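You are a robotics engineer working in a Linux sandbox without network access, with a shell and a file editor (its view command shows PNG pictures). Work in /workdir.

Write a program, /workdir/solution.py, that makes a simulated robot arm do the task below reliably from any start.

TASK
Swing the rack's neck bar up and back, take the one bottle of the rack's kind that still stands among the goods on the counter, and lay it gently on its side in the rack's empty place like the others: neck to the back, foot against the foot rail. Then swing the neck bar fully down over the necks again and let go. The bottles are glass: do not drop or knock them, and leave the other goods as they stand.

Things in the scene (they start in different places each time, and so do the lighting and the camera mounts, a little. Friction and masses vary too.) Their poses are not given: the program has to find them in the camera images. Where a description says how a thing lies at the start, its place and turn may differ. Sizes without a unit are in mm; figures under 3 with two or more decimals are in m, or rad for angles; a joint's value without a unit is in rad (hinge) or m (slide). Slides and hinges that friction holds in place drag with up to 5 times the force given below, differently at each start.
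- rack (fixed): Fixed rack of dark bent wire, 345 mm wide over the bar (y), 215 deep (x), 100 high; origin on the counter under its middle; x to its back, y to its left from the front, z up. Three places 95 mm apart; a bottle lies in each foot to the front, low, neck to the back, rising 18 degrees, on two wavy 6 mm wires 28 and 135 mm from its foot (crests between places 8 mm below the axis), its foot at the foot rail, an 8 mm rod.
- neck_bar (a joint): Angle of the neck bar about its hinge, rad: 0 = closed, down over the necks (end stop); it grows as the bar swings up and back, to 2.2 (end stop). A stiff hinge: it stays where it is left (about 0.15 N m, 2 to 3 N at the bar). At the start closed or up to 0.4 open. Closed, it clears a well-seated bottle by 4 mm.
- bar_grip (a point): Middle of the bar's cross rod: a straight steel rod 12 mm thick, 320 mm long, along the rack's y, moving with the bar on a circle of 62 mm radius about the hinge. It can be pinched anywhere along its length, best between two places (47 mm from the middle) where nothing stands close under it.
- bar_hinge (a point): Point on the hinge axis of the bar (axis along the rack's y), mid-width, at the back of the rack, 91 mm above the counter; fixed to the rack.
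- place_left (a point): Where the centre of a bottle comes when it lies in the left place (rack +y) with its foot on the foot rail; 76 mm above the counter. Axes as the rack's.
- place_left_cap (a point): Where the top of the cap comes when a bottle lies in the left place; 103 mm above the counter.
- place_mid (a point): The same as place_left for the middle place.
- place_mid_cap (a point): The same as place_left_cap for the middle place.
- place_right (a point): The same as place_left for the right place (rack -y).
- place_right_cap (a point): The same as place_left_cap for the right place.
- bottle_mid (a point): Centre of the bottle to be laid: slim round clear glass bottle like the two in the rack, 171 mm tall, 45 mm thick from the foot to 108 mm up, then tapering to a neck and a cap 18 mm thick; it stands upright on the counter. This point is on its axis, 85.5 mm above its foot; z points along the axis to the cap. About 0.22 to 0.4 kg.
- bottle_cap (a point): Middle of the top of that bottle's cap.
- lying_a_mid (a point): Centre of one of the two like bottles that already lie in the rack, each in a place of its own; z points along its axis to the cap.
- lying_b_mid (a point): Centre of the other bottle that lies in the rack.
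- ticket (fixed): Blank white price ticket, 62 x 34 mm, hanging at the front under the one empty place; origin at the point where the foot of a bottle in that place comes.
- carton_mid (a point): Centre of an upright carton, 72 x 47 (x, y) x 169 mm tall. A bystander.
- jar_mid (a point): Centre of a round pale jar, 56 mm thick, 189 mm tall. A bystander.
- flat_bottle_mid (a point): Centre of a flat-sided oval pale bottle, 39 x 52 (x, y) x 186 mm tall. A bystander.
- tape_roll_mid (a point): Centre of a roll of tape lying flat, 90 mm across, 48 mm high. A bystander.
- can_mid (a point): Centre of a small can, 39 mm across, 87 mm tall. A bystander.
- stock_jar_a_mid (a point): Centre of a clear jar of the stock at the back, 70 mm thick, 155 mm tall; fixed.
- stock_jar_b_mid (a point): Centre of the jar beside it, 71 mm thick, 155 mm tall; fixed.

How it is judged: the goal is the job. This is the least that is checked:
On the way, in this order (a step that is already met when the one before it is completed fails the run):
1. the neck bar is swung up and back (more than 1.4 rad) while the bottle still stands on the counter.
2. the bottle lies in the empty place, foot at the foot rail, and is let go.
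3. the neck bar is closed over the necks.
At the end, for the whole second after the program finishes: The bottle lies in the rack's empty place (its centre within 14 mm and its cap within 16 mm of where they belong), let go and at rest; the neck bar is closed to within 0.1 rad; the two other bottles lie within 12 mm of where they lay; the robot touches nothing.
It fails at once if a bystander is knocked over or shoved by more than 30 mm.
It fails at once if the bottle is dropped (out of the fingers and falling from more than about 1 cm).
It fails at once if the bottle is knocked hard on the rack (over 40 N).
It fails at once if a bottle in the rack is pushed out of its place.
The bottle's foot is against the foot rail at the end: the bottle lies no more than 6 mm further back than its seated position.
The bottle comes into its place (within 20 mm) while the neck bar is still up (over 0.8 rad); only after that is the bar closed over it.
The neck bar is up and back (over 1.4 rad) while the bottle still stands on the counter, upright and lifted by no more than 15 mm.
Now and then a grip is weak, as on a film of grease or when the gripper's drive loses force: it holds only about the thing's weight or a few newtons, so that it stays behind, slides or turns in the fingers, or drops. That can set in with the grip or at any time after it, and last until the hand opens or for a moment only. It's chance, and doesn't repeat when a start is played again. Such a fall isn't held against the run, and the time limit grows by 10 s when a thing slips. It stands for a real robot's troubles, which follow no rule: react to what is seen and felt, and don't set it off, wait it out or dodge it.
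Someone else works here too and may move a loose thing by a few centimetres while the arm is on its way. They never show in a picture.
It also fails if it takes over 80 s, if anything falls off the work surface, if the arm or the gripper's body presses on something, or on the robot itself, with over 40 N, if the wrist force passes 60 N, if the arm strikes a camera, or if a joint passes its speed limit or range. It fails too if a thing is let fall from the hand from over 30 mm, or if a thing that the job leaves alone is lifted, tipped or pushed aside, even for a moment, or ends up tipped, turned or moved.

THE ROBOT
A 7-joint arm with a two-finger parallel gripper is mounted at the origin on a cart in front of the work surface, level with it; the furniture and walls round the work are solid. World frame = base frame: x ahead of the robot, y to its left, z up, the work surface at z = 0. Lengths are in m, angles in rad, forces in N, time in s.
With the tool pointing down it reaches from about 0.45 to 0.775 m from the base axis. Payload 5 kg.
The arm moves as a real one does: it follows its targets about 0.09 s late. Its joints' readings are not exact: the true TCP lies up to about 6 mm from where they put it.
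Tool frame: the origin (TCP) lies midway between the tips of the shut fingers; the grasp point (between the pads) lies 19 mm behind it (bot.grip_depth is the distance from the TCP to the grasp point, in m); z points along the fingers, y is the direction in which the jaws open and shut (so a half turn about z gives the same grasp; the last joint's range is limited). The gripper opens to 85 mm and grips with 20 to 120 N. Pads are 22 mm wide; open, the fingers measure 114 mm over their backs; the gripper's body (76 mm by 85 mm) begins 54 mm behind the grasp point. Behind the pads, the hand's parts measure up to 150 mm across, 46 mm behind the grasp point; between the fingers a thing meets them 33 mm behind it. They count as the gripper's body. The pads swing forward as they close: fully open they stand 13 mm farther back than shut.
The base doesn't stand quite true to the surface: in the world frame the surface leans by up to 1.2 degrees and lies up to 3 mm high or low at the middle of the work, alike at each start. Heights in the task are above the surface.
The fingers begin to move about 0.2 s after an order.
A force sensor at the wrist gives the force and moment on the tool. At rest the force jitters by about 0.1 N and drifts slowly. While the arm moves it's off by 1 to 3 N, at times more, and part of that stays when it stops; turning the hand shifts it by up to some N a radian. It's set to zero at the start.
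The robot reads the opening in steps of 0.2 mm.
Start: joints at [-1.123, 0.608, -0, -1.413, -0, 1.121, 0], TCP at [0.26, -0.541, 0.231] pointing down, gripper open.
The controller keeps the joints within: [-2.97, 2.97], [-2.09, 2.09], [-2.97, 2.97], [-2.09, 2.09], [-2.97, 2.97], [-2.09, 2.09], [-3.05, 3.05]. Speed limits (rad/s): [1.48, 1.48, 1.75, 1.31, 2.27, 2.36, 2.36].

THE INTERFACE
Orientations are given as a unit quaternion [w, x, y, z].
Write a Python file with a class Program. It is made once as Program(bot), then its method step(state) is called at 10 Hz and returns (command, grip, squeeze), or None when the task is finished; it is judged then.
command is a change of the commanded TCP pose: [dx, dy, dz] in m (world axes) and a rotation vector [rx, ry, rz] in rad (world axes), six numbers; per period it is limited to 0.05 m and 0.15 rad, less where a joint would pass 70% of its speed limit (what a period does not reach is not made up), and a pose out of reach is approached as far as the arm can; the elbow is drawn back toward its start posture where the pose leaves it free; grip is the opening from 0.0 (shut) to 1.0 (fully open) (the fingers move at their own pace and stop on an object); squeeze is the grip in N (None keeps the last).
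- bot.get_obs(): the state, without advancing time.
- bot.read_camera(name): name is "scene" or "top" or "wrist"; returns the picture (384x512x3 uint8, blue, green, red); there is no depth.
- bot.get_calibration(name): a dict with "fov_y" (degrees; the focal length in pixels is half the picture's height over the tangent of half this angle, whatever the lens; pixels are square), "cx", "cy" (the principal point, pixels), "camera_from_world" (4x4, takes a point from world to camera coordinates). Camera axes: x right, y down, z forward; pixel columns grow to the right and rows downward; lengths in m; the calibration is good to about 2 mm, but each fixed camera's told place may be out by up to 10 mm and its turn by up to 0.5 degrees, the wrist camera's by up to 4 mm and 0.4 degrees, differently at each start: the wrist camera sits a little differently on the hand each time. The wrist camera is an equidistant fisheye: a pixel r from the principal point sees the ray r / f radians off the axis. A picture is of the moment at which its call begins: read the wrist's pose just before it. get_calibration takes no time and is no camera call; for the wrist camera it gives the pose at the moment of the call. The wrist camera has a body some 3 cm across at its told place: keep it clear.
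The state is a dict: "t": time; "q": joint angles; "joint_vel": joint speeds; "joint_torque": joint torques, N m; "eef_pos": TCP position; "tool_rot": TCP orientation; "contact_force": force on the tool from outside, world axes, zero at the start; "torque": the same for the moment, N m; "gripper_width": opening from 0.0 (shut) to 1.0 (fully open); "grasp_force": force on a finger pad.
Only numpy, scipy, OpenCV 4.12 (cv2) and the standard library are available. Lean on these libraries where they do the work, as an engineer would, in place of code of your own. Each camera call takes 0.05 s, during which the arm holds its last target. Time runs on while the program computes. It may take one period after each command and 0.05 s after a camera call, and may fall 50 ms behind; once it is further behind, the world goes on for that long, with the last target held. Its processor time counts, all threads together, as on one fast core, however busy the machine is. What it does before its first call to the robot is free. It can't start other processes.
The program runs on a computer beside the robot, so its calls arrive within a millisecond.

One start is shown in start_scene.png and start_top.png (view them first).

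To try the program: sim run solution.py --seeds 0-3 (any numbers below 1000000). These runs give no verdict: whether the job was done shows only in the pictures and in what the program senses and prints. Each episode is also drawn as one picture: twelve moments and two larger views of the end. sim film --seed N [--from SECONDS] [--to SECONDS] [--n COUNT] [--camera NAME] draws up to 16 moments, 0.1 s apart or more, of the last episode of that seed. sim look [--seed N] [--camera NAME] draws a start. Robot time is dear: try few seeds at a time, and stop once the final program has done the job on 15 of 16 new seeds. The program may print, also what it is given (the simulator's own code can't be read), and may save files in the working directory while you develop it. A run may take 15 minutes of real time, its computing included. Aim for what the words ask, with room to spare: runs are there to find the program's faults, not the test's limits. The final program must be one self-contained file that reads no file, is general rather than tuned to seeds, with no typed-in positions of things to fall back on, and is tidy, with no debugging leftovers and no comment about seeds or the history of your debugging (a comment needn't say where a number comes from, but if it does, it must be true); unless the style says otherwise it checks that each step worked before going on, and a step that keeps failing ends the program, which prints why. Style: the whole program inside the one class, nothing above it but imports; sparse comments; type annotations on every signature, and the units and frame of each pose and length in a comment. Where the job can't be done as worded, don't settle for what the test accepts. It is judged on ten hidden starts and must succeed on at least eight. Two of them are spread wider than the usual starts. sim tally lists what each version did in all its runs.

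View /workdir/start_scene.png

View /workdir/start_top.png

```bash
cd /workdir; ls -la; sim --help; nproc; python3 -c "import sys,numpy,scipy,cv2;print(sys.version,numpy.__version__,scipy.__version__,cv2.__version__)"; pip list 2>/dev/null
```

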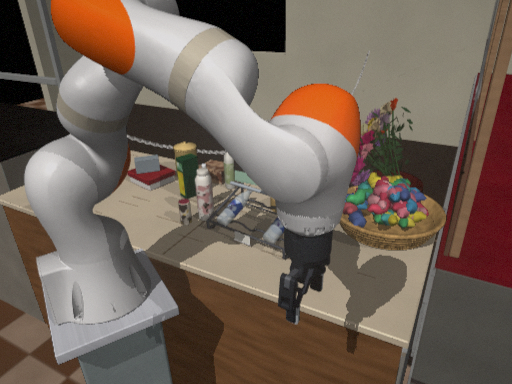

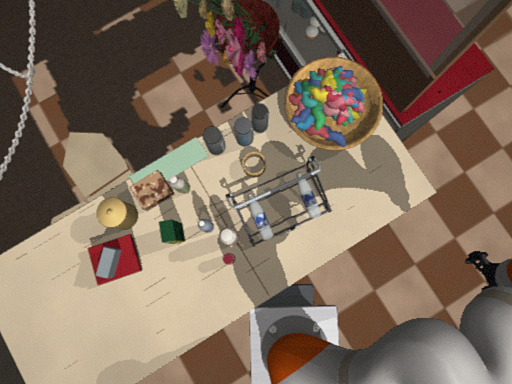

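```text
total 680
drwxr-xr-x  3 agent agent   4096 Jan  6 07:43 .
drwxr-xr-x 23 root  root    4096 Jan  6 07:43 ..
drwxr-xr-x  2 agent agent   4096 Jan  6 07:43 pics
-rw-r--r--  1 agent agent 316848 Jan  1  1970 start_scene.png
-rw-r--r--  1 agent agent 360502 Jan  1  1970 start_top.png
usage: sim [-h] {run,look,film,tally} ...

positional arguments:
  {run,look,film,tally}

options:
  -h, --help            show this help message and exit
4
3.13.15 (main, Aug  5 2026, 12:25:43) [GCC 15.3.0] 2.3.5 1.16.1 4.12.0
```

```bash
cd /workdir; sim run --help; sim look --help; sim film --help; sim tally; ls pics; python3 -c "
import cv2
a=cv2.imread('start_top.png');print(a.shape)
cv2.imwrite('/tmp/a.png',cv2.resize(a[110:290,140:380],None,fx=5,fy=5,interpolation=cv2.INTER_CUBIC))
a=cv2.imread('start_scene.png')
cv2.imwrite('/tmp/b.png',cv2.resize(a[120:280,130:350],None,fx=5,fy=5,interpolation=cv2.INTER_CUBIC))"
```

View /tmp/a.png

View /tmp/b.png

```text
usage: sim run [-h] [--seeds SEEDS] [--film] program

positional arguments:
  program

options:
  -h, --help     show this help message and exit
  --seeds SEEDS
  --film
usage: sim look [-h] [--seed SEED] [--camera CAMERA]

options:
  -h, --help       show this help message and exit
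  --seed SEED
  --camera CAMERA
usage: sim film [-h] [--seed SEED] [--from START] [--to STOP] [--n N]
                [--camera CAMERA]

options:
  -h, --help       show this help message and exit
  --seed SEED
  --from START
  --to STOP
  --n N
  --camera CAMERA
no runs yet
(384, 512, 3)
```

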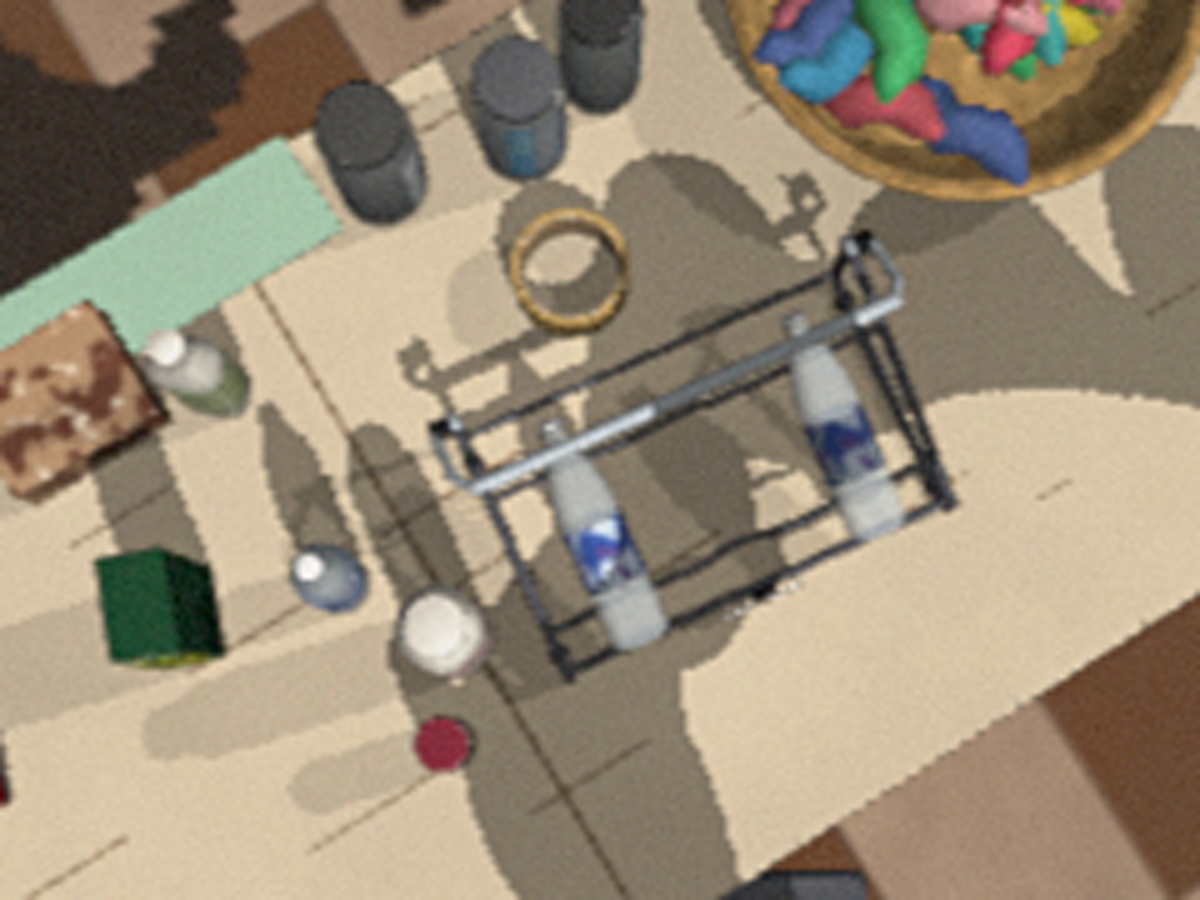

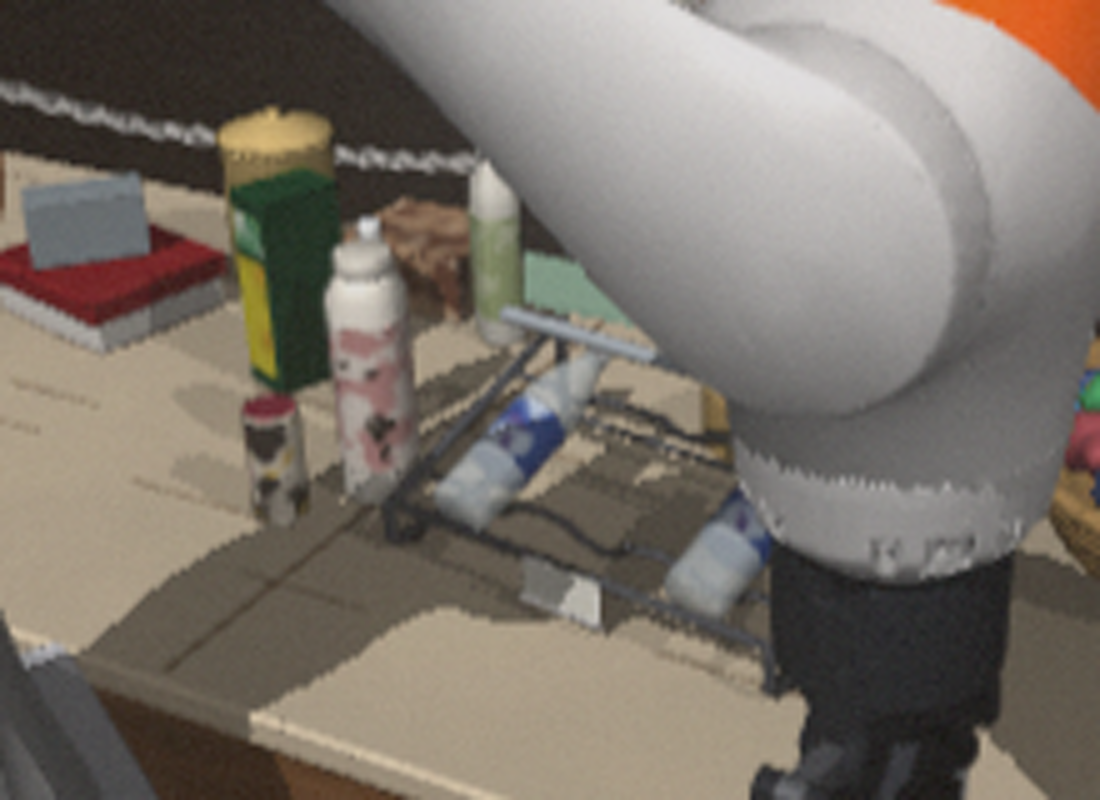

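```bash
cd /workdir; for s in 0 1 2 3 4 5 6 7 8 9 10 11; do sim look --seed $s --camera top; done; sim look --seed 0 --camera wrist; sim look --seed 0; ls pics
```

```text
picture: /workdir/pics/look_1.png
picture: /workdir/pics/look_2.png
picture: /workdir/pics/look_3.png
picture: /workdir/pics/look_4.png
picture: /workdir/pics/look_5.png
picture: /workdir/pics/look_6.png
picture: /workdir/pics/look_7.png
picture: /workdir/pics/look_8.png
picture: /workdir/pics/look_9.png
picture: /workdir/pics/look_10.png
picture: /workdir/pics/look_11.png
picture: /workdir/pics/look_12.png
picture: /workdir/pics/look_13.png
picture: /workdir/pics/look_14.png
look_1.png
look_10.png
look_11.png
look_12.png
look_13.png
look_14.png
look_2.png
look_3.png
look_4.png
look_5.png
look_6.png
look_7.png
look_8.png
look_9.png
```

```bash
cd /workdir; python3 -c "
import cv2,numpy as np
I=[cv2.imread(f'pics/look_{i}.png') for i in range(1,15)]
print([i.shape for i in I])
J=[cv2.resize(i[70:320,100:420],None,fx=1.6,fy=1.6,interpolation=cv2.INTER_CUBIC) for i in I[:12]]
cv2.imwrite('/tmp/a.png',np.vstack([np.hstack(J[k*3:k*3+3]) for k in range(4)]))
cv2.imwrite('/tmp/b.png',np.hstack(I[12:]))"
```

View /tmp/a.png

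View /tmp/b.png

```text
[(384, 512, 3), (384, 512, 3), (384, 512, 3), (384, 512, 3), (384, 512, 3), (384, 512, 3), (384, 512, 3), (384, 512, 3), (384, 512, 3), (384, 512, 3), (384, 512, 3), (384, 512, 3), (384, 512, 3), (384, 512, 3)]
```

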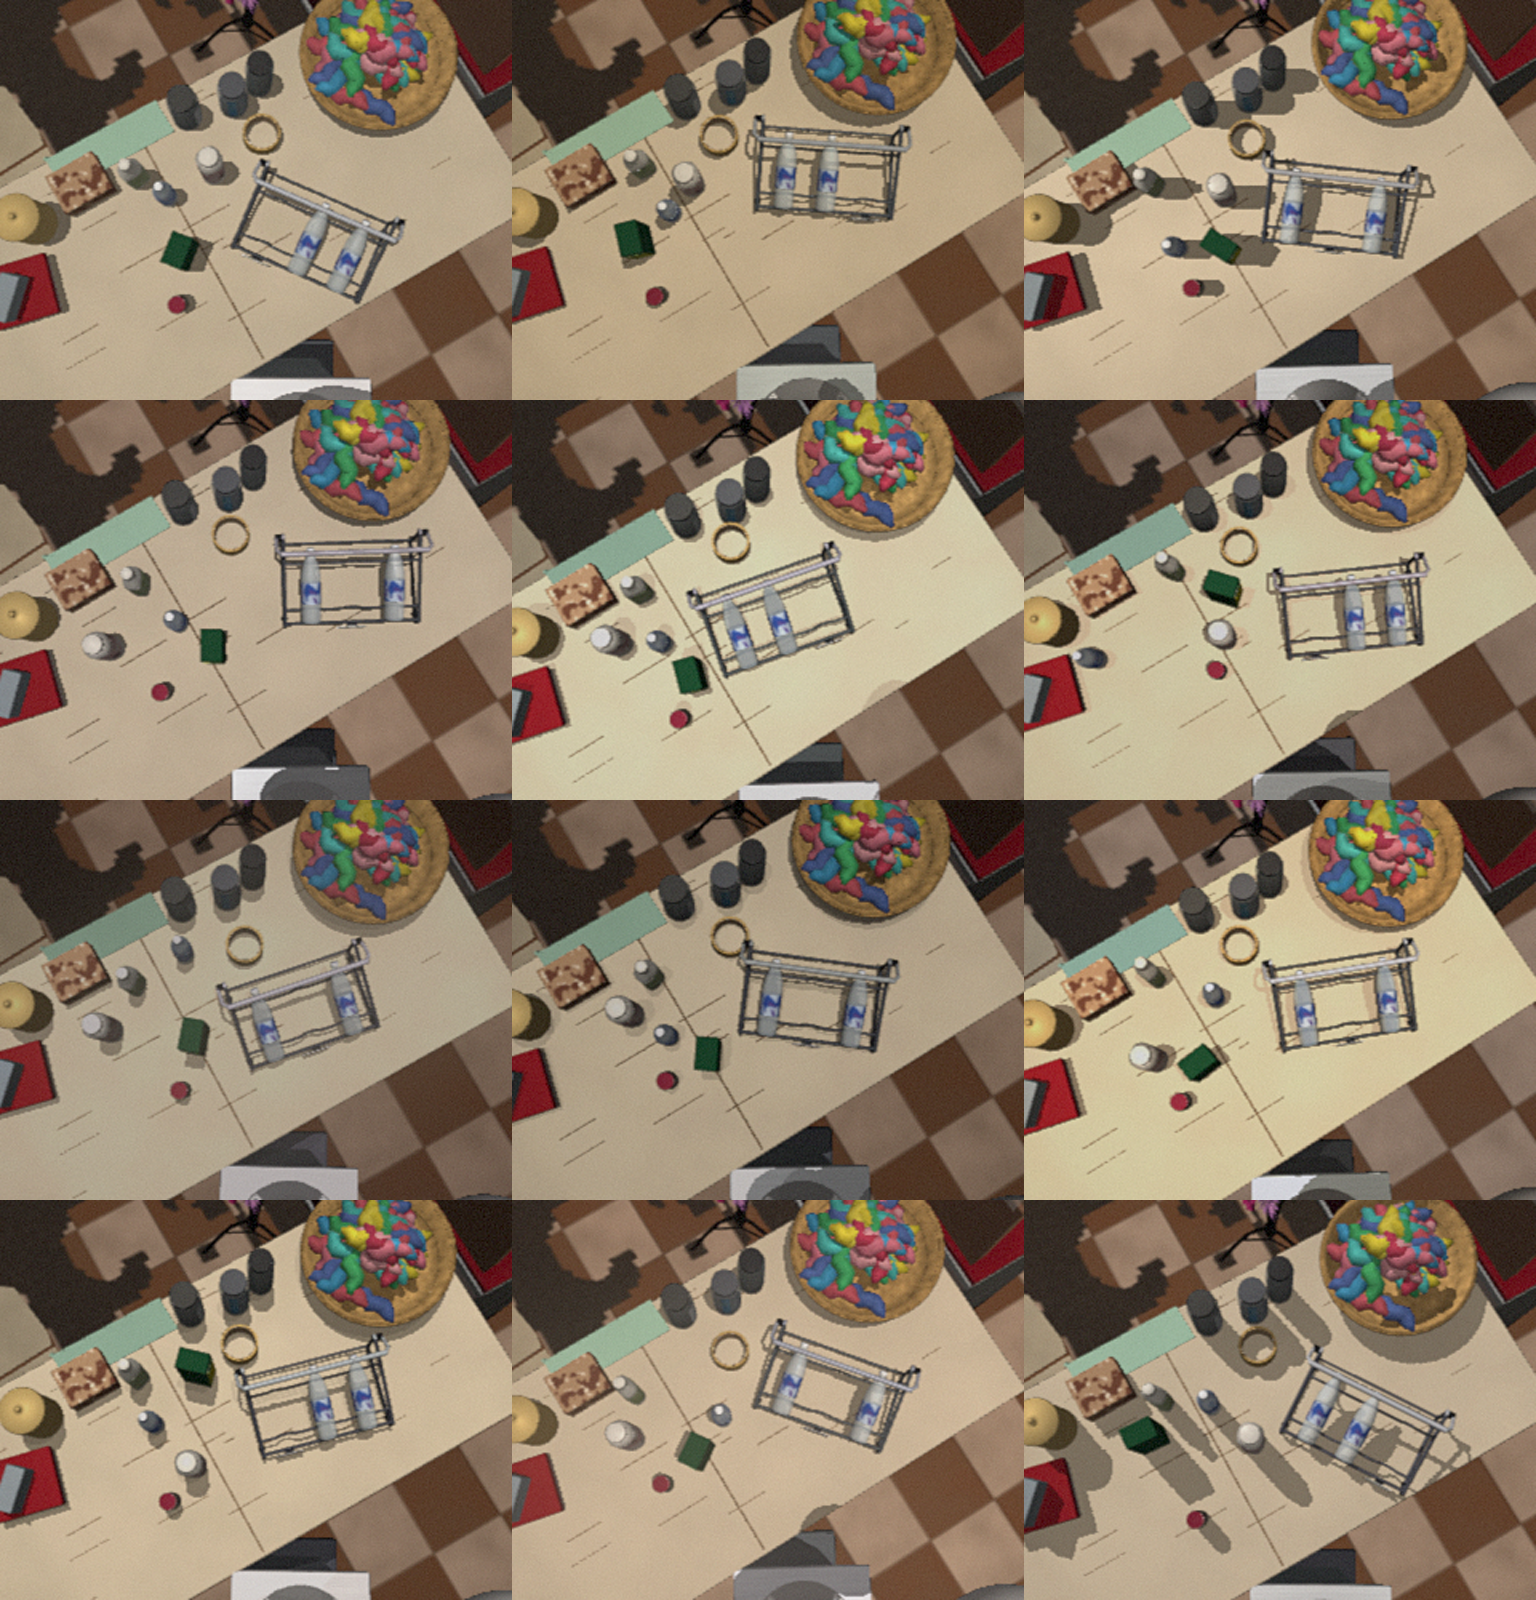

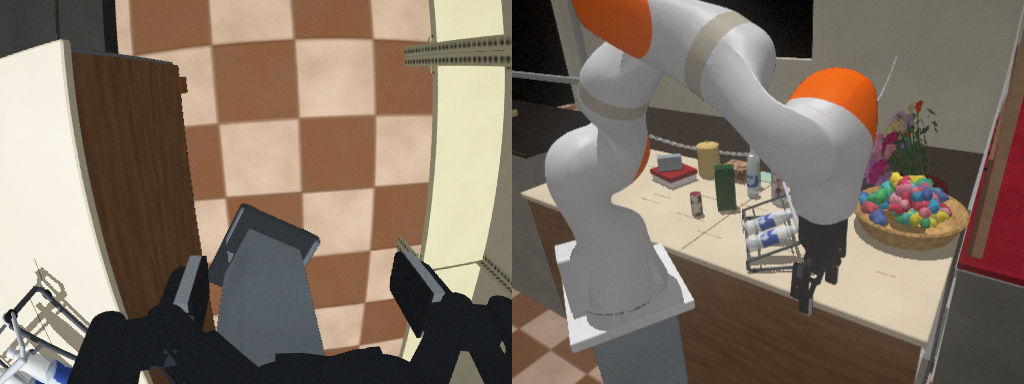

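```bash
mkdir -p /workdir/dev/data; cd /workdir; cat > dev/survey.py <<'E'
import numpy as np, cv2, pickle, time, os
from scipy.spatial.transform import Rotation as Rot
np.set_printoptions(precision=4,suppress=True,linewidth=150)
class Program:
    def __init__(s,bot):
        s.bot=bot; s.g=s.run(); s.log=[]; s.shots=[]
    def step(s,st):
        s.st=st; s.log.append(st)
        return next(s.g,None)
    def shot(s,n):
        o=s.bot.get_obs(); c=s.bot.get_calibration(n); im=s.bot.read_camera(n)
        s.shots.append((n,o,c,im)); return c
    def go(s,p,R,grip=1.):
        p0,R0=s.p,s.R
        rv=(R*R0.inv()).as_rotvec()
        n=int(max(np.linalg.norm(p-p0)/.02,np.linalg.norm(rv)/.06))+3
        for i in range(1,n+1):
            u=i/n; u=u*u*(3-2*u)
            pn=p0+(p-p0)*u; Rn=Rot.from_rotvec(rv*u)*R0
            c=np.r_[pn-s.p,(Rn*s.R.inv()).as_rotvec()]; s.p,s.R=pn,Rn
            yield c,grip,None
        for i in range(5): yield np.zeros(6),grip,None
        print(s.st['t'],p,np.array(s.st['eef_pos'])-p,np.array(s.st['q']),np.array(s.st['contact_force']))
    def run(s):
        st=s.st; print(st, s.bot.grip_depth)
        s.p=np.array(st['eef_pos']); s.R=Rot.from_quat(st['tool_rot'],scalar_first=True)
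        print(s.R.as_matrix())
        for n in('top','scene','wrist'):
            c=s.shot(n); T=np.linalg.inv(np.array(c['camera_from_world'])); print(n,c['fov_y'],c['cx'],c['cy'],'\n',T)
        print('cam in tool',s.R.inv().apply(T[:3,3]-s.p),'\n',s.R.inv().as_matrix()@T[:3,:3])
        R0=s.R
        Rz=lambda a:Rot.from_euler('z',a)
        yield from s.go(np.array([.4,-.4,.33]),R0)
        for p,a in [((.55,-.15,.28),1.123),((.55,0.,.24),1.123),((.58,.2,.28),1.123),((.58,.2,.28),2.7),((.58,-.05,.24),2.7),((.58,-.05,.24),-.45)]:
            yield from s.go(np.array(p),Rz(a)*R0)
            s.shot('wrist'); s.shot('scene')
        for g in (.75,.5,.25,0):
            for i in range(8): yield np.zeros(6),g,None
            s.shot('wrist')
        pickle.dump((s.log,s.shots),open('dev/data/survey_%d.pkl'%len(os.listdir('dev/data')),'wb'))
E
time sim run dev/survey.py --seeds 0; ls dev/data pics
```

```text
seed 0: ran (24.65 s)
  peaks (forces smoothed over 0.04 s; joint_speed as a share of its limit): {'wrist_N': 2.81, 'joint_speed': 0.7}
  printed:
    {'t': 0.0, 'q': array([-1.123 ,  0.6078,  0.    , -1.4132, -0.    ,  1.1206,  0.    ]), 'joint_vel': array([-0.0032, -0.0016, -0.003 , -0.001 ,  0.0017,  0.0046,  0.0004]), 'joint_torque': array([ -0.2787, -58.7894,  -0.6388,  23.7305,  -0.6523,   0.0262,   0.0063]), 'eef_pos': array([ 0.2598, -0.5408,  0.2313]), 'tool_rot': array([-0.    ,  0.8465, -0.5325, -0.    ]), 'contact_force': array([0., 0., 0.]), 'torque': array([-0.0045, -0.0029, -0.0067]), 'grasp_force': 0.0, 'gripper_width': 1.0009953161592504} 0.0187
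    [[ 0.433  -0.9014  0.    ]
     [-0.9014 -0.433   0.    ]
     [-0.     -0.     -1.    ]]
    top 53.714459440275306 256.94057445490563 196.34395115852763 
     [[-0.0002 -0.9899  0.142   0.354 ]
     [-1.     -0.0007 -0.0068  0.1245]
     [ 0.0068 -0.142  -0.9898  1.4226]
     [ 0.      0.      0.      1.    ]]
    scene 52.28196083045913 256.380541010959 192.0958707515111 
     [[ 0.8707 -0.2298  0.4348 -0.0634]
     [-0.4913 -0.3656  0.7905 -0.9656]
     [-0.0227 -0.902  -0.4312  0.6979]
     [ 0.      0.      0.      1.    ]]
    wrist 59.35228865753309 259.13421734649376 187.78586252345346 
     [[-0.9012 -0.4116 -0.1354  0.3115]
     [-0.4333  0.8569  0.2793 -0.6041]
     [ 0.0011  0.3104 -0.9506  0.3745]
     [ 0.      0.      0.      1.    ]]
    cam in tool [ 0.0794 -0.0192 -0.1432] 
     [[ 0.0004 -0.9506 -0.3104]
     [ 1.      0.      0.0012]
     [-0.0011 -0.3104  0.9506]]
    2.05 [ 0.4  -0.4   0.33] [ 0.  0. -0.] [-0.8121  0.4458  0.0383 -1.4028 -0.0172  1.2934  0.3502] [ 0.0449 -0.0162 -0.618 ]
    4.65 [ 0.55 -0.15  0.28] [-0.  0. -0.] [-0.4049  0.5013  0.1995 -1.4612 -0.1028  1.1893 -0.191 ] [-0.701  -0.1633 -0.3274]
    6.25 [0.55 0.   0.24] [-0.  0. -0.] [-0.1056  0.4957  0.1454 -1.5759 -0.0784  1.0757  0.0598] [-0.9006 -0.1614 -0.1771]
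    8.15 [0.58 0.2  0.28] [-0.  0. -0.] [ 0.2655  0.5953  0.1059 -1.3054 -0.0626  1.2441  0.3734] [-0.7181  0.1247 -0.1291]
    11.65 [0.58 0.2  0.28] [-0.  0. -0.] [ 0.2098  0.6     0.1951 -1.3054 -0.1157  1.2471 -1.1686] [-1.191  -1.4528 -0.325 ]
    13.75 [ 0.58 -0.05  0.24] [-0.  0. -0.] [-0.1231  0.5607  0.0543 -1.4674 -0.0321  1.1144 -1.6399] [-1.5751 -1.3088  0.075 ]
    19.85 [ 0.58 -0.05  0.24] [-0.0778  0.0619 -0.0309] [-0.7299  1.6996  2.089  -1.7117 -1.5623  2.0934 -3.05  ] [ 0.5823 -0.5306 -0.2471]
seed 0 drawn, picture: /workdir/pics/film_1_0.png
1 run
dev/data:
survey_0.pkl

pics:
film_1_0.png
look_1.png
look_10.png
look_11.png
look_12.png
look_13.png
look_14.png
look_2.png
look_3.png
look_4.png
look_5.png
look_6.png
look_7.png
look_8.png
look_9.png

real	0m40.980s
user	0m0.025s
sys	0m0.011s
```

```bash
cd /workdir; python3 -c "
import cv2,numpy as np,pickle
log,S=pickle.load(open('dev/data/survey_0.pkl','rb'))
W=[s[3] for s in S if s[0]=='wrist']
print(len(W))
W=[cv2.resize(w,None,fx=1.5,fy=1.5,interpolation=cv2.INTER_CUBIC) for w in W]
cv2.imwrite('/tmp/a.png',np.vstack([np.hstack(W[1+k*2:3+k*2]) for k in range(3)]))
W=[s[3] for s in S if s[0]=='wrist'][6:10]+[s[3] for s in S if s[0]=='scene'][2:4]
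cv2.imwrite('/tmp/b.png',np.vstack([np.hstack(W[k*3:3+k*3]) for k in range(2)]))"
```

View /tmp/a.png

View /tmp/b.png

View /workdir/pics/film_1_0.png

```text
11
```

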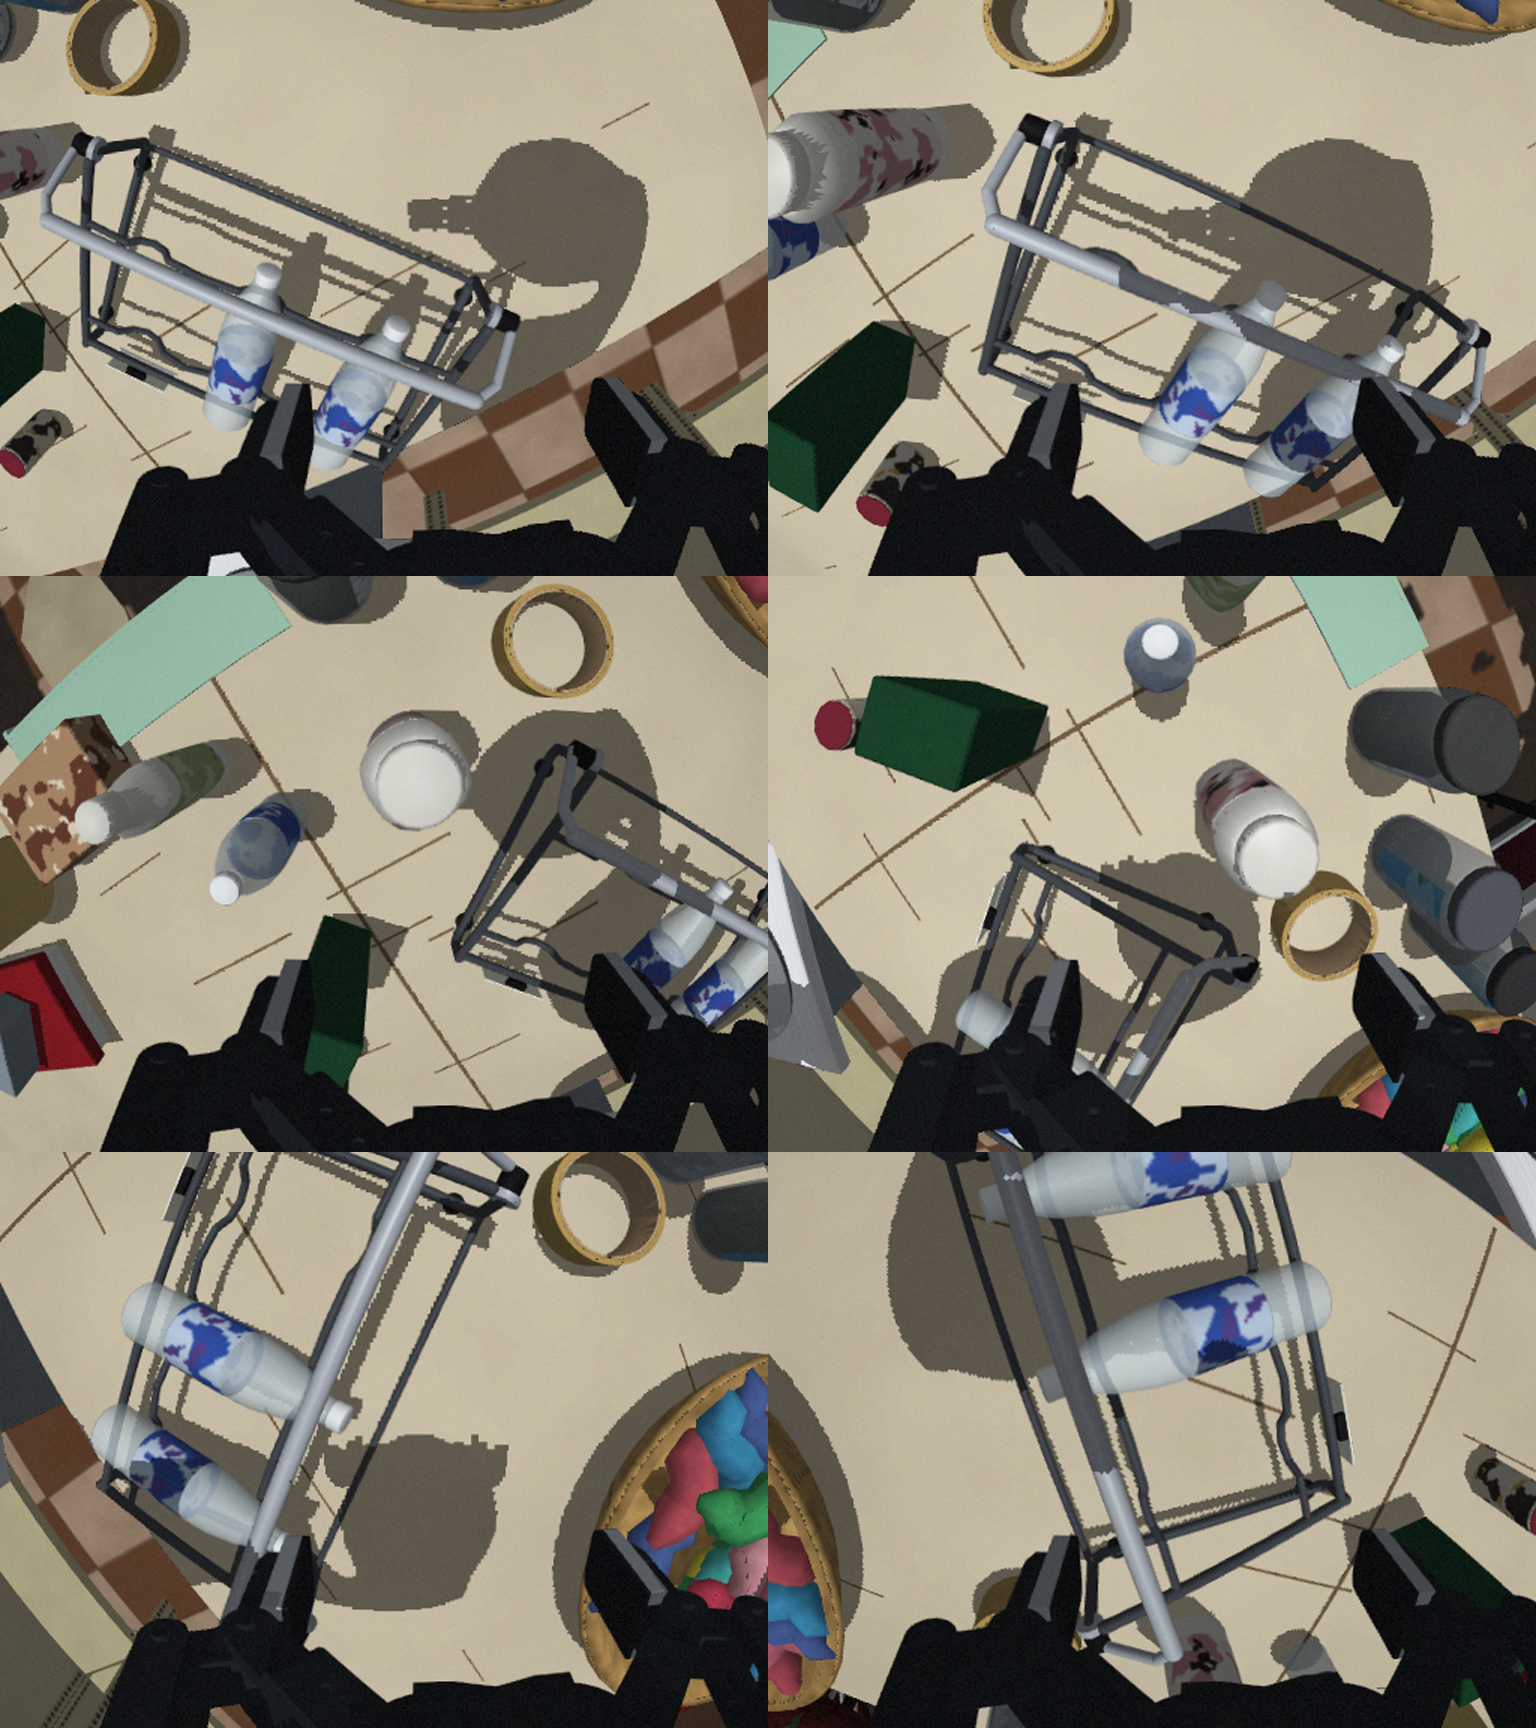

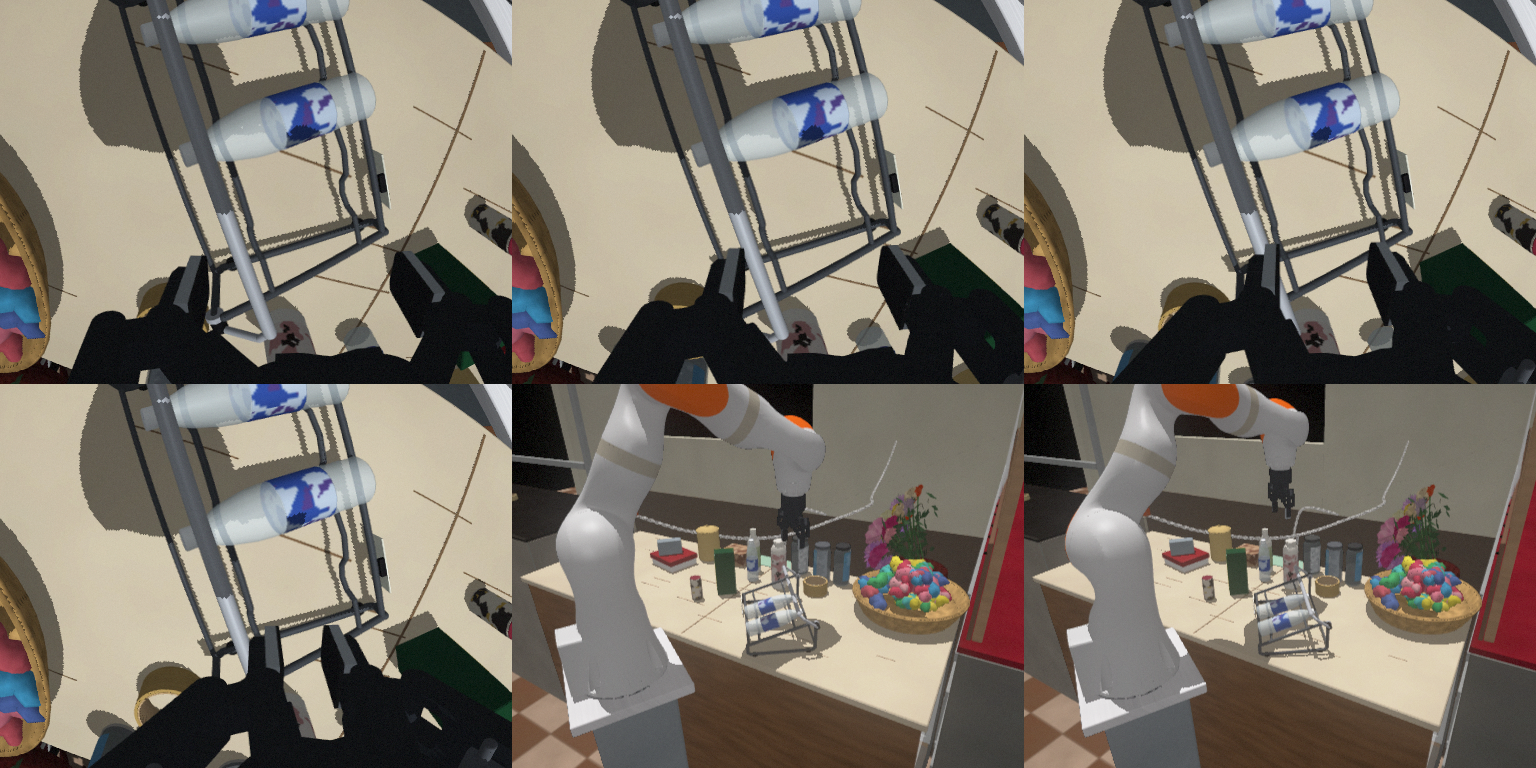

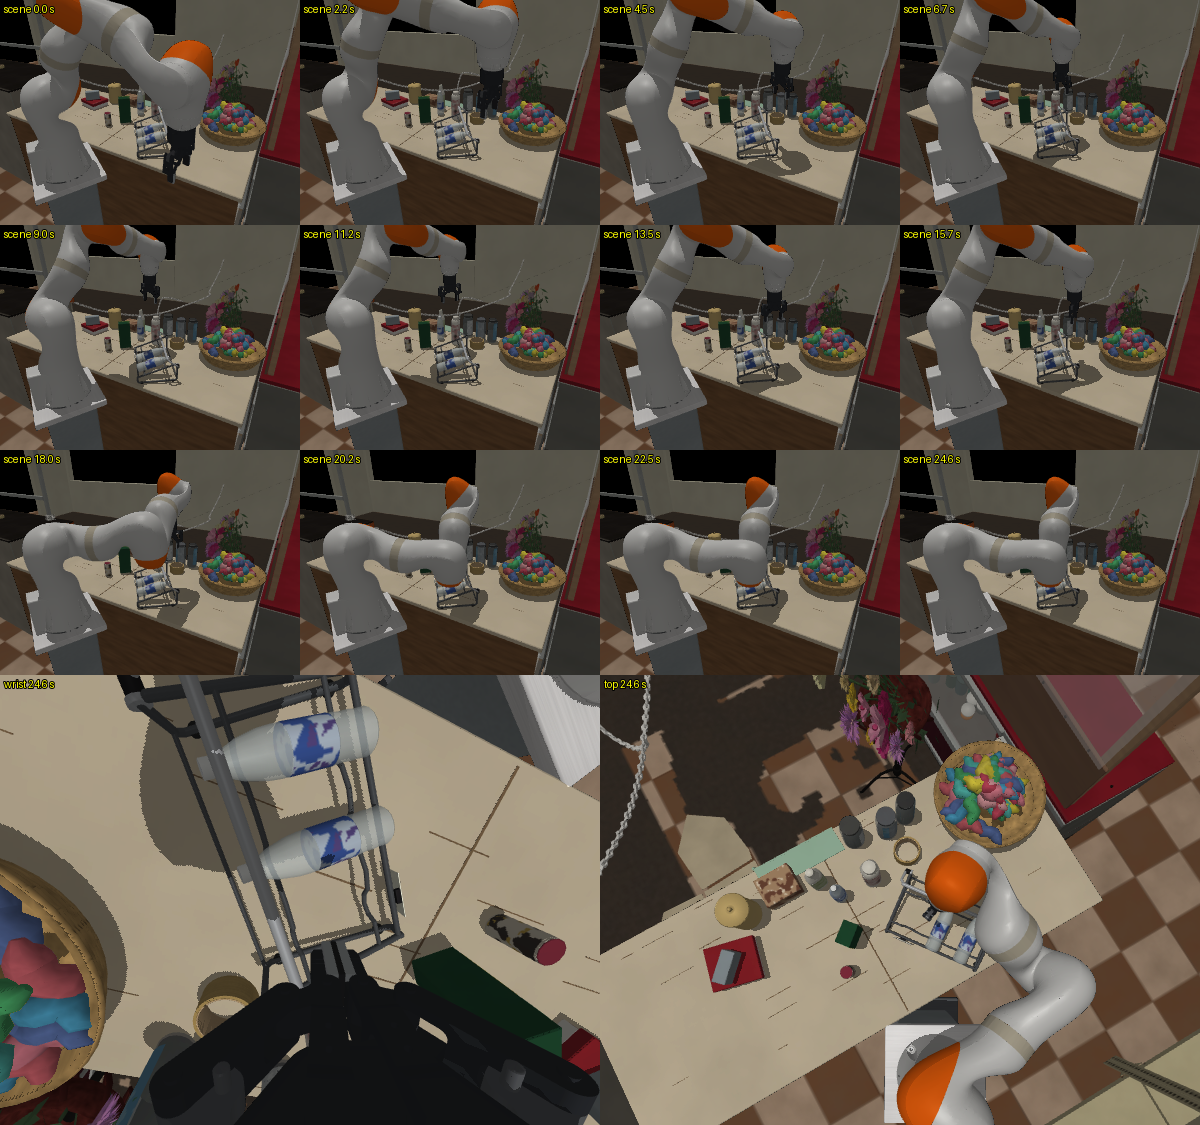

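```bash
cd /workdir; cat > dev/kin.py <<'E'
import numpy as np,pickle
from scipy.spatial.transform import Rotation as Rot
np.set_printoptions(precision=4,suppress=True,linewidth=170)
def fk(q,L=(.36,.42,.4,.2818),yaw=0):
    R=np.eye(3);p=np.zeros(3);ax=[];o=[]
    for i,(a,l) in enumerate(zip(['z','y','z','-y','z','y','z'],[0,L[0],0,L[1],0,L[2],0])):
        p=p+R[:,2]*l
        v={'z':[0,0,1.],'y':[0,1.,0],'-y':[0,-1.,0]}[a]; v=np.array(v)
        ax.append(R@v);o.append(p);R=R@Rot.from_rotvec(v*q[i]).as_matrix()
    p=p+R[:,2]*L[3]
    J=np.array([np.r_[np.cross(a,p-oo),a] for a,oo in zip(ax,o)]).T
    return p,R@Rot.from_euler('z',yaw).as_matrix(),J
if __name__=='__main__':
    from scipy.optimize import least_squares
    log,S=pickle.load(open('dev/data/survey_0.pkl','rb'))
    f=lambda x:np.concatenate([fk(s['q'],x)[0]-s['eef_pos'] for s in log[::5]])
    r=least_squares(f,[.36,.42,.4,.28]);print(r.x,abs(r.fun).max())
    print(fk(log[50]['q'])[1].T@Rot.from_quat(log[50]['tool_rot'],scalar_first=True).as_matrix())
    q0=log[0]['q']
    for a,b in zip(log[:150],log[1:]):
        J=fk(a['q'],r.x)[2];n=np.linalg.svd(J)[2][-1];n*=np.sign(n[2])
        if int(a['t']*10)%3==0:print(round(a['t'],2),a['q'],'null step %.4f  null err %.4f'%(n@(b['q']-a['q']),n@(q0-a['q'])), a['contact_force'])
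    for s in log[-36:]:print(round(s['t'],2),s['gripper_width'],s['grasp_force'])
E
python3 dev/kin.py
```

```text
[0.36   0.42   0.4    0.2994] 1.5181807200281838e-11
[[-1. -0.  0.]
 [ 0. -1.  0.]
 [ 0.  0.  1.]]
0.0 [-1.123   0.6078  0.     -1.4132 -0.      1.1206  0.    ] null step 0.0000  null err 0.0000 [0. 0. 0.]
0.35 [-1.1154  0.6014  0.0008 -1.4168 -0.0006  1.1236  0.0089] null step -0.0000  null err 0.0000 [-0.7056  0.3716  0.0193]
0.65 [-1.0578  0.5572  0.0081 -1.436  -0.0047  1.1486  0.0742] null step -0.0004  null err 0.0020 [-0.6632  0.6237 -0.0357]
0.95 [-0.966   0.5005  0.0221 -1.444  -0.0114  1.1972  0.1806] null step -0.0011  null err 0.0098 [-0.5824 -0.8055 -0.5536]
1.25 [-0.8752  0.4614  0.0378 -1.4262 -0.0176  1.2542  0.287 ] null step -0.0019  null err 0.0217 [-0.1328  0.1844  0.2009]
1.55 [-0.8216  0.4467  0.0453 -1.4049 -0.0202  1.2902  0.3474] null step -0.0023  null err 0.0316 [0.2978 0.6798 0.1752]
1.85 [-0.8142  0.4458  0.0413 -1.4028 -0.0185  1.2934  0.3511] null step -0.0020  null err 0.0383 [ 0.2898  0.6182 -0.4938]
2.15 [-0.8106  0.4455  0.0376 -1.4035 -0.0169  1.2929  0.3486] null step -0.0019  null err 0.0442 [-0.3252  0.2709 -0.7444]
2.45 [-0.7896  0.4382  0.0527 -1.4227 -0.0234  1.2813  0.3142] null step -0.0026  null err 0.0523 [-0.5848  0.3091 -0.272 ]
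2.75 [-0.7424  0.4274  0.0919 -1.459  -0.04    1.257   0.2375] null step -0.0045  null err 0.0656 [-0.151   0.4776 -0.7995]
3.05 [-0.6757  0.426   0.1423 -1.4897 -0.0623  1.2303  0.1373] null step -0.0069  null err 0.0835 [-0.3974 -1.0401  0.488 ]
3.35 [-0.5985  0.4407  0.1916 -1.5003 -0.087   1.209   0.0304] null step -0.0093  null err 0.1042 [-0.9696 -1.2217  0.2614]
3.65 [-0.5223  0.4677  0.2282 -1.4897 -0.1098  1.1967 -0.0688] null step -0.0112  null err 0.1273 [-1.3556  0.1812 -0.5836]
3.95 [-0.4607  0.494   0.2432 -1.4706 -0.1231  1.192  -0.1444] null step -0.0121  null err 0.1543 [-0.8431  0.3472 -0.4918]
4.25 [-0.427   0.5035  0.2311 -1.4614 -0.1192  1.1905 -0.1785] null step -0.0116  null err 0.1875 [-0.5582 -0.1006  0.0108]
4.55 [-0.4101  0.5018  0.207  -1.4612 -0.1067  1.1896 -0.1882] null step -0.0104  null err 0.2216 [-0.775 -0.247 -0.136]
4.85 [-0.3976  0.5003  0.1919 -1.4629 -0.0989  1.1877 -0.1914] null step -0.0088  null err 0.2435 [-0.8418 -1.4667 -0.2744]
5.15 [-0.331   0.4907  0.1823 -1.503  -0.0935  1.1563 -0.1318] null step -0.0091  null err 0.2774 [-2.5471 -1.309  -0.7525]
5.45 [-0.218   0.4882  0.1808 -1.5542 -0.0944  1.1078 -0.0158] null step -0.0090  null err 0.3099 [-1.3552  0.0138  0.2128]
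5.75 [-0.1327  0.4962  0.1735 -1.5747 -0.0932  1.079   0.0637] null step -0.0087  null err 0.3349 [-0.8612  0.5523 -0.1294]
6.05 [-0.1135  0.4963  0.1563 -1.5759 -0.0843  1.076   0.0644] null step -0.0079  null err 0.3602 [-0.9304 -0.4137 -0.11  ]
6.65 [-0.0678  0.4974  0.1349 -1.5632 -0.0727  1.0861  0.0853] null step -0.0067  null err 0.3955 [-0.5041 -1.3494 -0.5849]
6.95 [ 0.0308  0.5125  0.1356 -1.5088 -0.0736  1.1253  0.181 ] null step -0.0068  null err 0.4049 [-1.4021 -0.6818  0.4431]
7.25 [ 0.1462  0.5479  0.137  -1.4162 -0.0769  1.1827  0.2923] null step -0.0070  null err 0.3988 [-1.3412 -0.0257 -0.9757]
7.55 [ 0.232   0.5864  0.1317 -1.3273 -0.0769  1.2327  0.3671] null step -0.0068  null err 0.3887 [-0.5826  0.7785 -0.003 ]
7.85 [ 0.2574  0.5958  0.1189 -1.3054 -0.0703  1.2444  0.3784] null step -0.0062  null err 0.4013 [-0.8704 -0.2242 -0.3669]
8.15 [ 0.2655  0.5953  0.1059 -1.3054 -0.0626  1.2441  0.3734] null step -0.0061  null err 0.4202 [-0.7181  0.1247 -0.1291]
8.45 [ 0.2692  0.5951  0.1001 -1.3054 -0.0592  1.244   0.3607] null step -0.0051  null err 0.4316 [-1.0244 -0.0711  0.2254]
8.75 [ 0.2657  0.5953  0.1056 -1.3054 -0.0624  1.2442  0.2807] null step -0.0055  null err 0.4469 [-0.6509 -0.1697 -0.2668]
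9.05 [ 0.2538  0.5961  0.1246 -1.3054 -0.0737  1.2446  0.1343] null step -0.0065  null err 0.4630 [-1.6688 -1.0555 -0.257 ]
9.35 [ 0.2369  0.5974  0.1516 -1.3054 -0.0898  1.2454 -0.0597] null step -0.0079  null err 0.4816 [-0.5329 -0.7514 -0.4368]
9.65 [ 0.2182  0.5991  0.1816 -1.3054 -0.1077  1.2465 -0.2824] null step -0.0095  null err 0.5042 [-0.9181 -1.7676  0.1967]
9.95 [ 0.2005  0.6011  0.2101 -1.3054 -0.1247  1.2478 -0.5144] null step -0.0110  null err 0.5313 [-1.2923 -0.9908 -0.2703]
10.25 [ 0.1862  0.603   0.2331 -1.3054 -0.1386  1.2489 -0.7365] null step -0.0122  null err 0.5631 [-1.8069 -1.1392  0.1074]
10.55 [ 0.1775  0.6041  0.2471 -1.3054 -0.147   1.2497 -0.9292] null step -0.0129  null err 0.5989 [-0.7374 -1.4069  0.2624]
10.85 [ 0.1765  0.6043  0.2487 -1.3054 -0.148   1.2497 -1.0727] null step -0.0129  null err 0.6378 [-1.0944 -1.6783 -0.3048]
11.15 [ 0.1848  0.6031  0.2353 -1.3054 -0.1399  1.249  -1.1472] null step -0.0123  null err 0.6775 [-1.1199 -1.6271 -0.6106]
11.45 [ 0.2001  0.6012  0.2107 -1.3054 -0.1251  1.2478 -1.1624] null step -0.0110  null err 0.7155 [-1.3188 -1.5717 -0.4189]
12.05 [ 0.1987  0.5891  0.1713 -1.3274 -0.1004  1.2335 -1.2026] null step -0.0090  null err 0.7791 [-0.9895 -0.4054 -0.675 ]
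12.35 [ 0.1258  0.5628  0.1423 -1.3903 -0.0814  1.1942 -1.3008] null step -0.0074  null err 0.8299 [-0.1773 -0.4633 -0.4166]
12.65 [ 0.0223  0.5468  0.111  -1.4452 -0.0631  1.1531 -1.4343] null step -0.0057  null err 0.8697 [-0.4663 -1.2186  0.2443]
12.95 [-0.0744  0.5505  0.0834 -1.4671 -0.0484  1.126  -1.5593] null step -0.0043  null err 0.8945 [-0.8631 -2.5012  0.2596]
13.25 [-0.1261  0.56    0.066  -1.4677 -0.0392  1.1153 -1.6295] null step -0.0034  null err 0.9091 [-0.9901 -2.2577 -0.4259]
13.55 [-0.1259  0.5608  0.0585 -1.4674 -0.0346  1.1144 -1.6381] null step -0.0030  null err 0.9191 [-1.2875 -1.3176 -0.0345]
14.15 [-0.1215  0.5606  0.0519 -1.4674 -0.0308  1.1143 -1.6572] null step -0.0028  null err 0.9332 [-1.1579 -0.8129 -0.0361]
14.45 [-0.1268  0.5608  0.0597 -1.4674 -0.0354  1.1145 -1.7183] null step -0.0031  null err 0.9417 [-0.9042 -1.5452 -0.1887]
14.75 [-0.1378  0.5612  0.0759 -1.4674 -0.045   1.1147 -1.8212] null step -0.0039  null err 0.9518 [-0.8276 -1.7454 -0.1301]
15.05 [-0.1532  0.5619  0.0985 -1.4674 -0.0584  1.1151 -1.9605] null step -0.0051  null err 0.9649 [-0.7651 -2.0474  0.5626]
15.35 [-0.1716  0.563   0.1254 -1.4674 -0.0744  1.1158 -2.131 ] null step -0.0065  null err 0.9818 [-0.2594 -1.9747 -0.5019]
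19.55 1.0009953161592504 0.0
19.65 1.0009953161592504 0.0
19.75 1.0009953161592504 0.0
19.85 1.0009953161592504 0.0
20.05 1.0009953161592504 0.0
20.15 1.0009953161592504 0.0
20.25 0.8569672131147541 0.0
20.35 0.7513466042154566 0.0
20.45 0.7489461358313817 0.0
20.55 0.7489461358313817 0.0
20.65 0.7489461358313817 0.0
20.75 0.7489461358313817 0.0
20.9 0.7489461358313817 0.0
21.0 0.7489461358313817 0.0
21.1 0.5953161592505855 0.0
21.2 0.49929742388758774 0.0
21.3 0.49929742388758774 0.0
21.4 0.49929742388758774 0.0
21.5 0.49929742388758774 0.0
21.6 0.49929742388758774 0.0
21.75 0.49929742388758774 0.0
21.85 0.49929742388758774 0.0
21.95 0.3432669789227166 0.0
22.05 0.24964871194379387 0.0
22.15 0.24964871194379387 0.0
22.25 0.24964871194379387 0.0
22.35 0.24964871194379387 0.0
22.45 0.24964871194379387 0.0
22.6 0.24964871194379387 0.0
22.7 0.24964871194379387 0.0
22.8 0.09361826697892271 0.0
22.9 0.0 0.0
23.0 0.0 0.0
23.1 0.0 0.0
23.2 0.0 0.0
23.3 0.0 0.0
```

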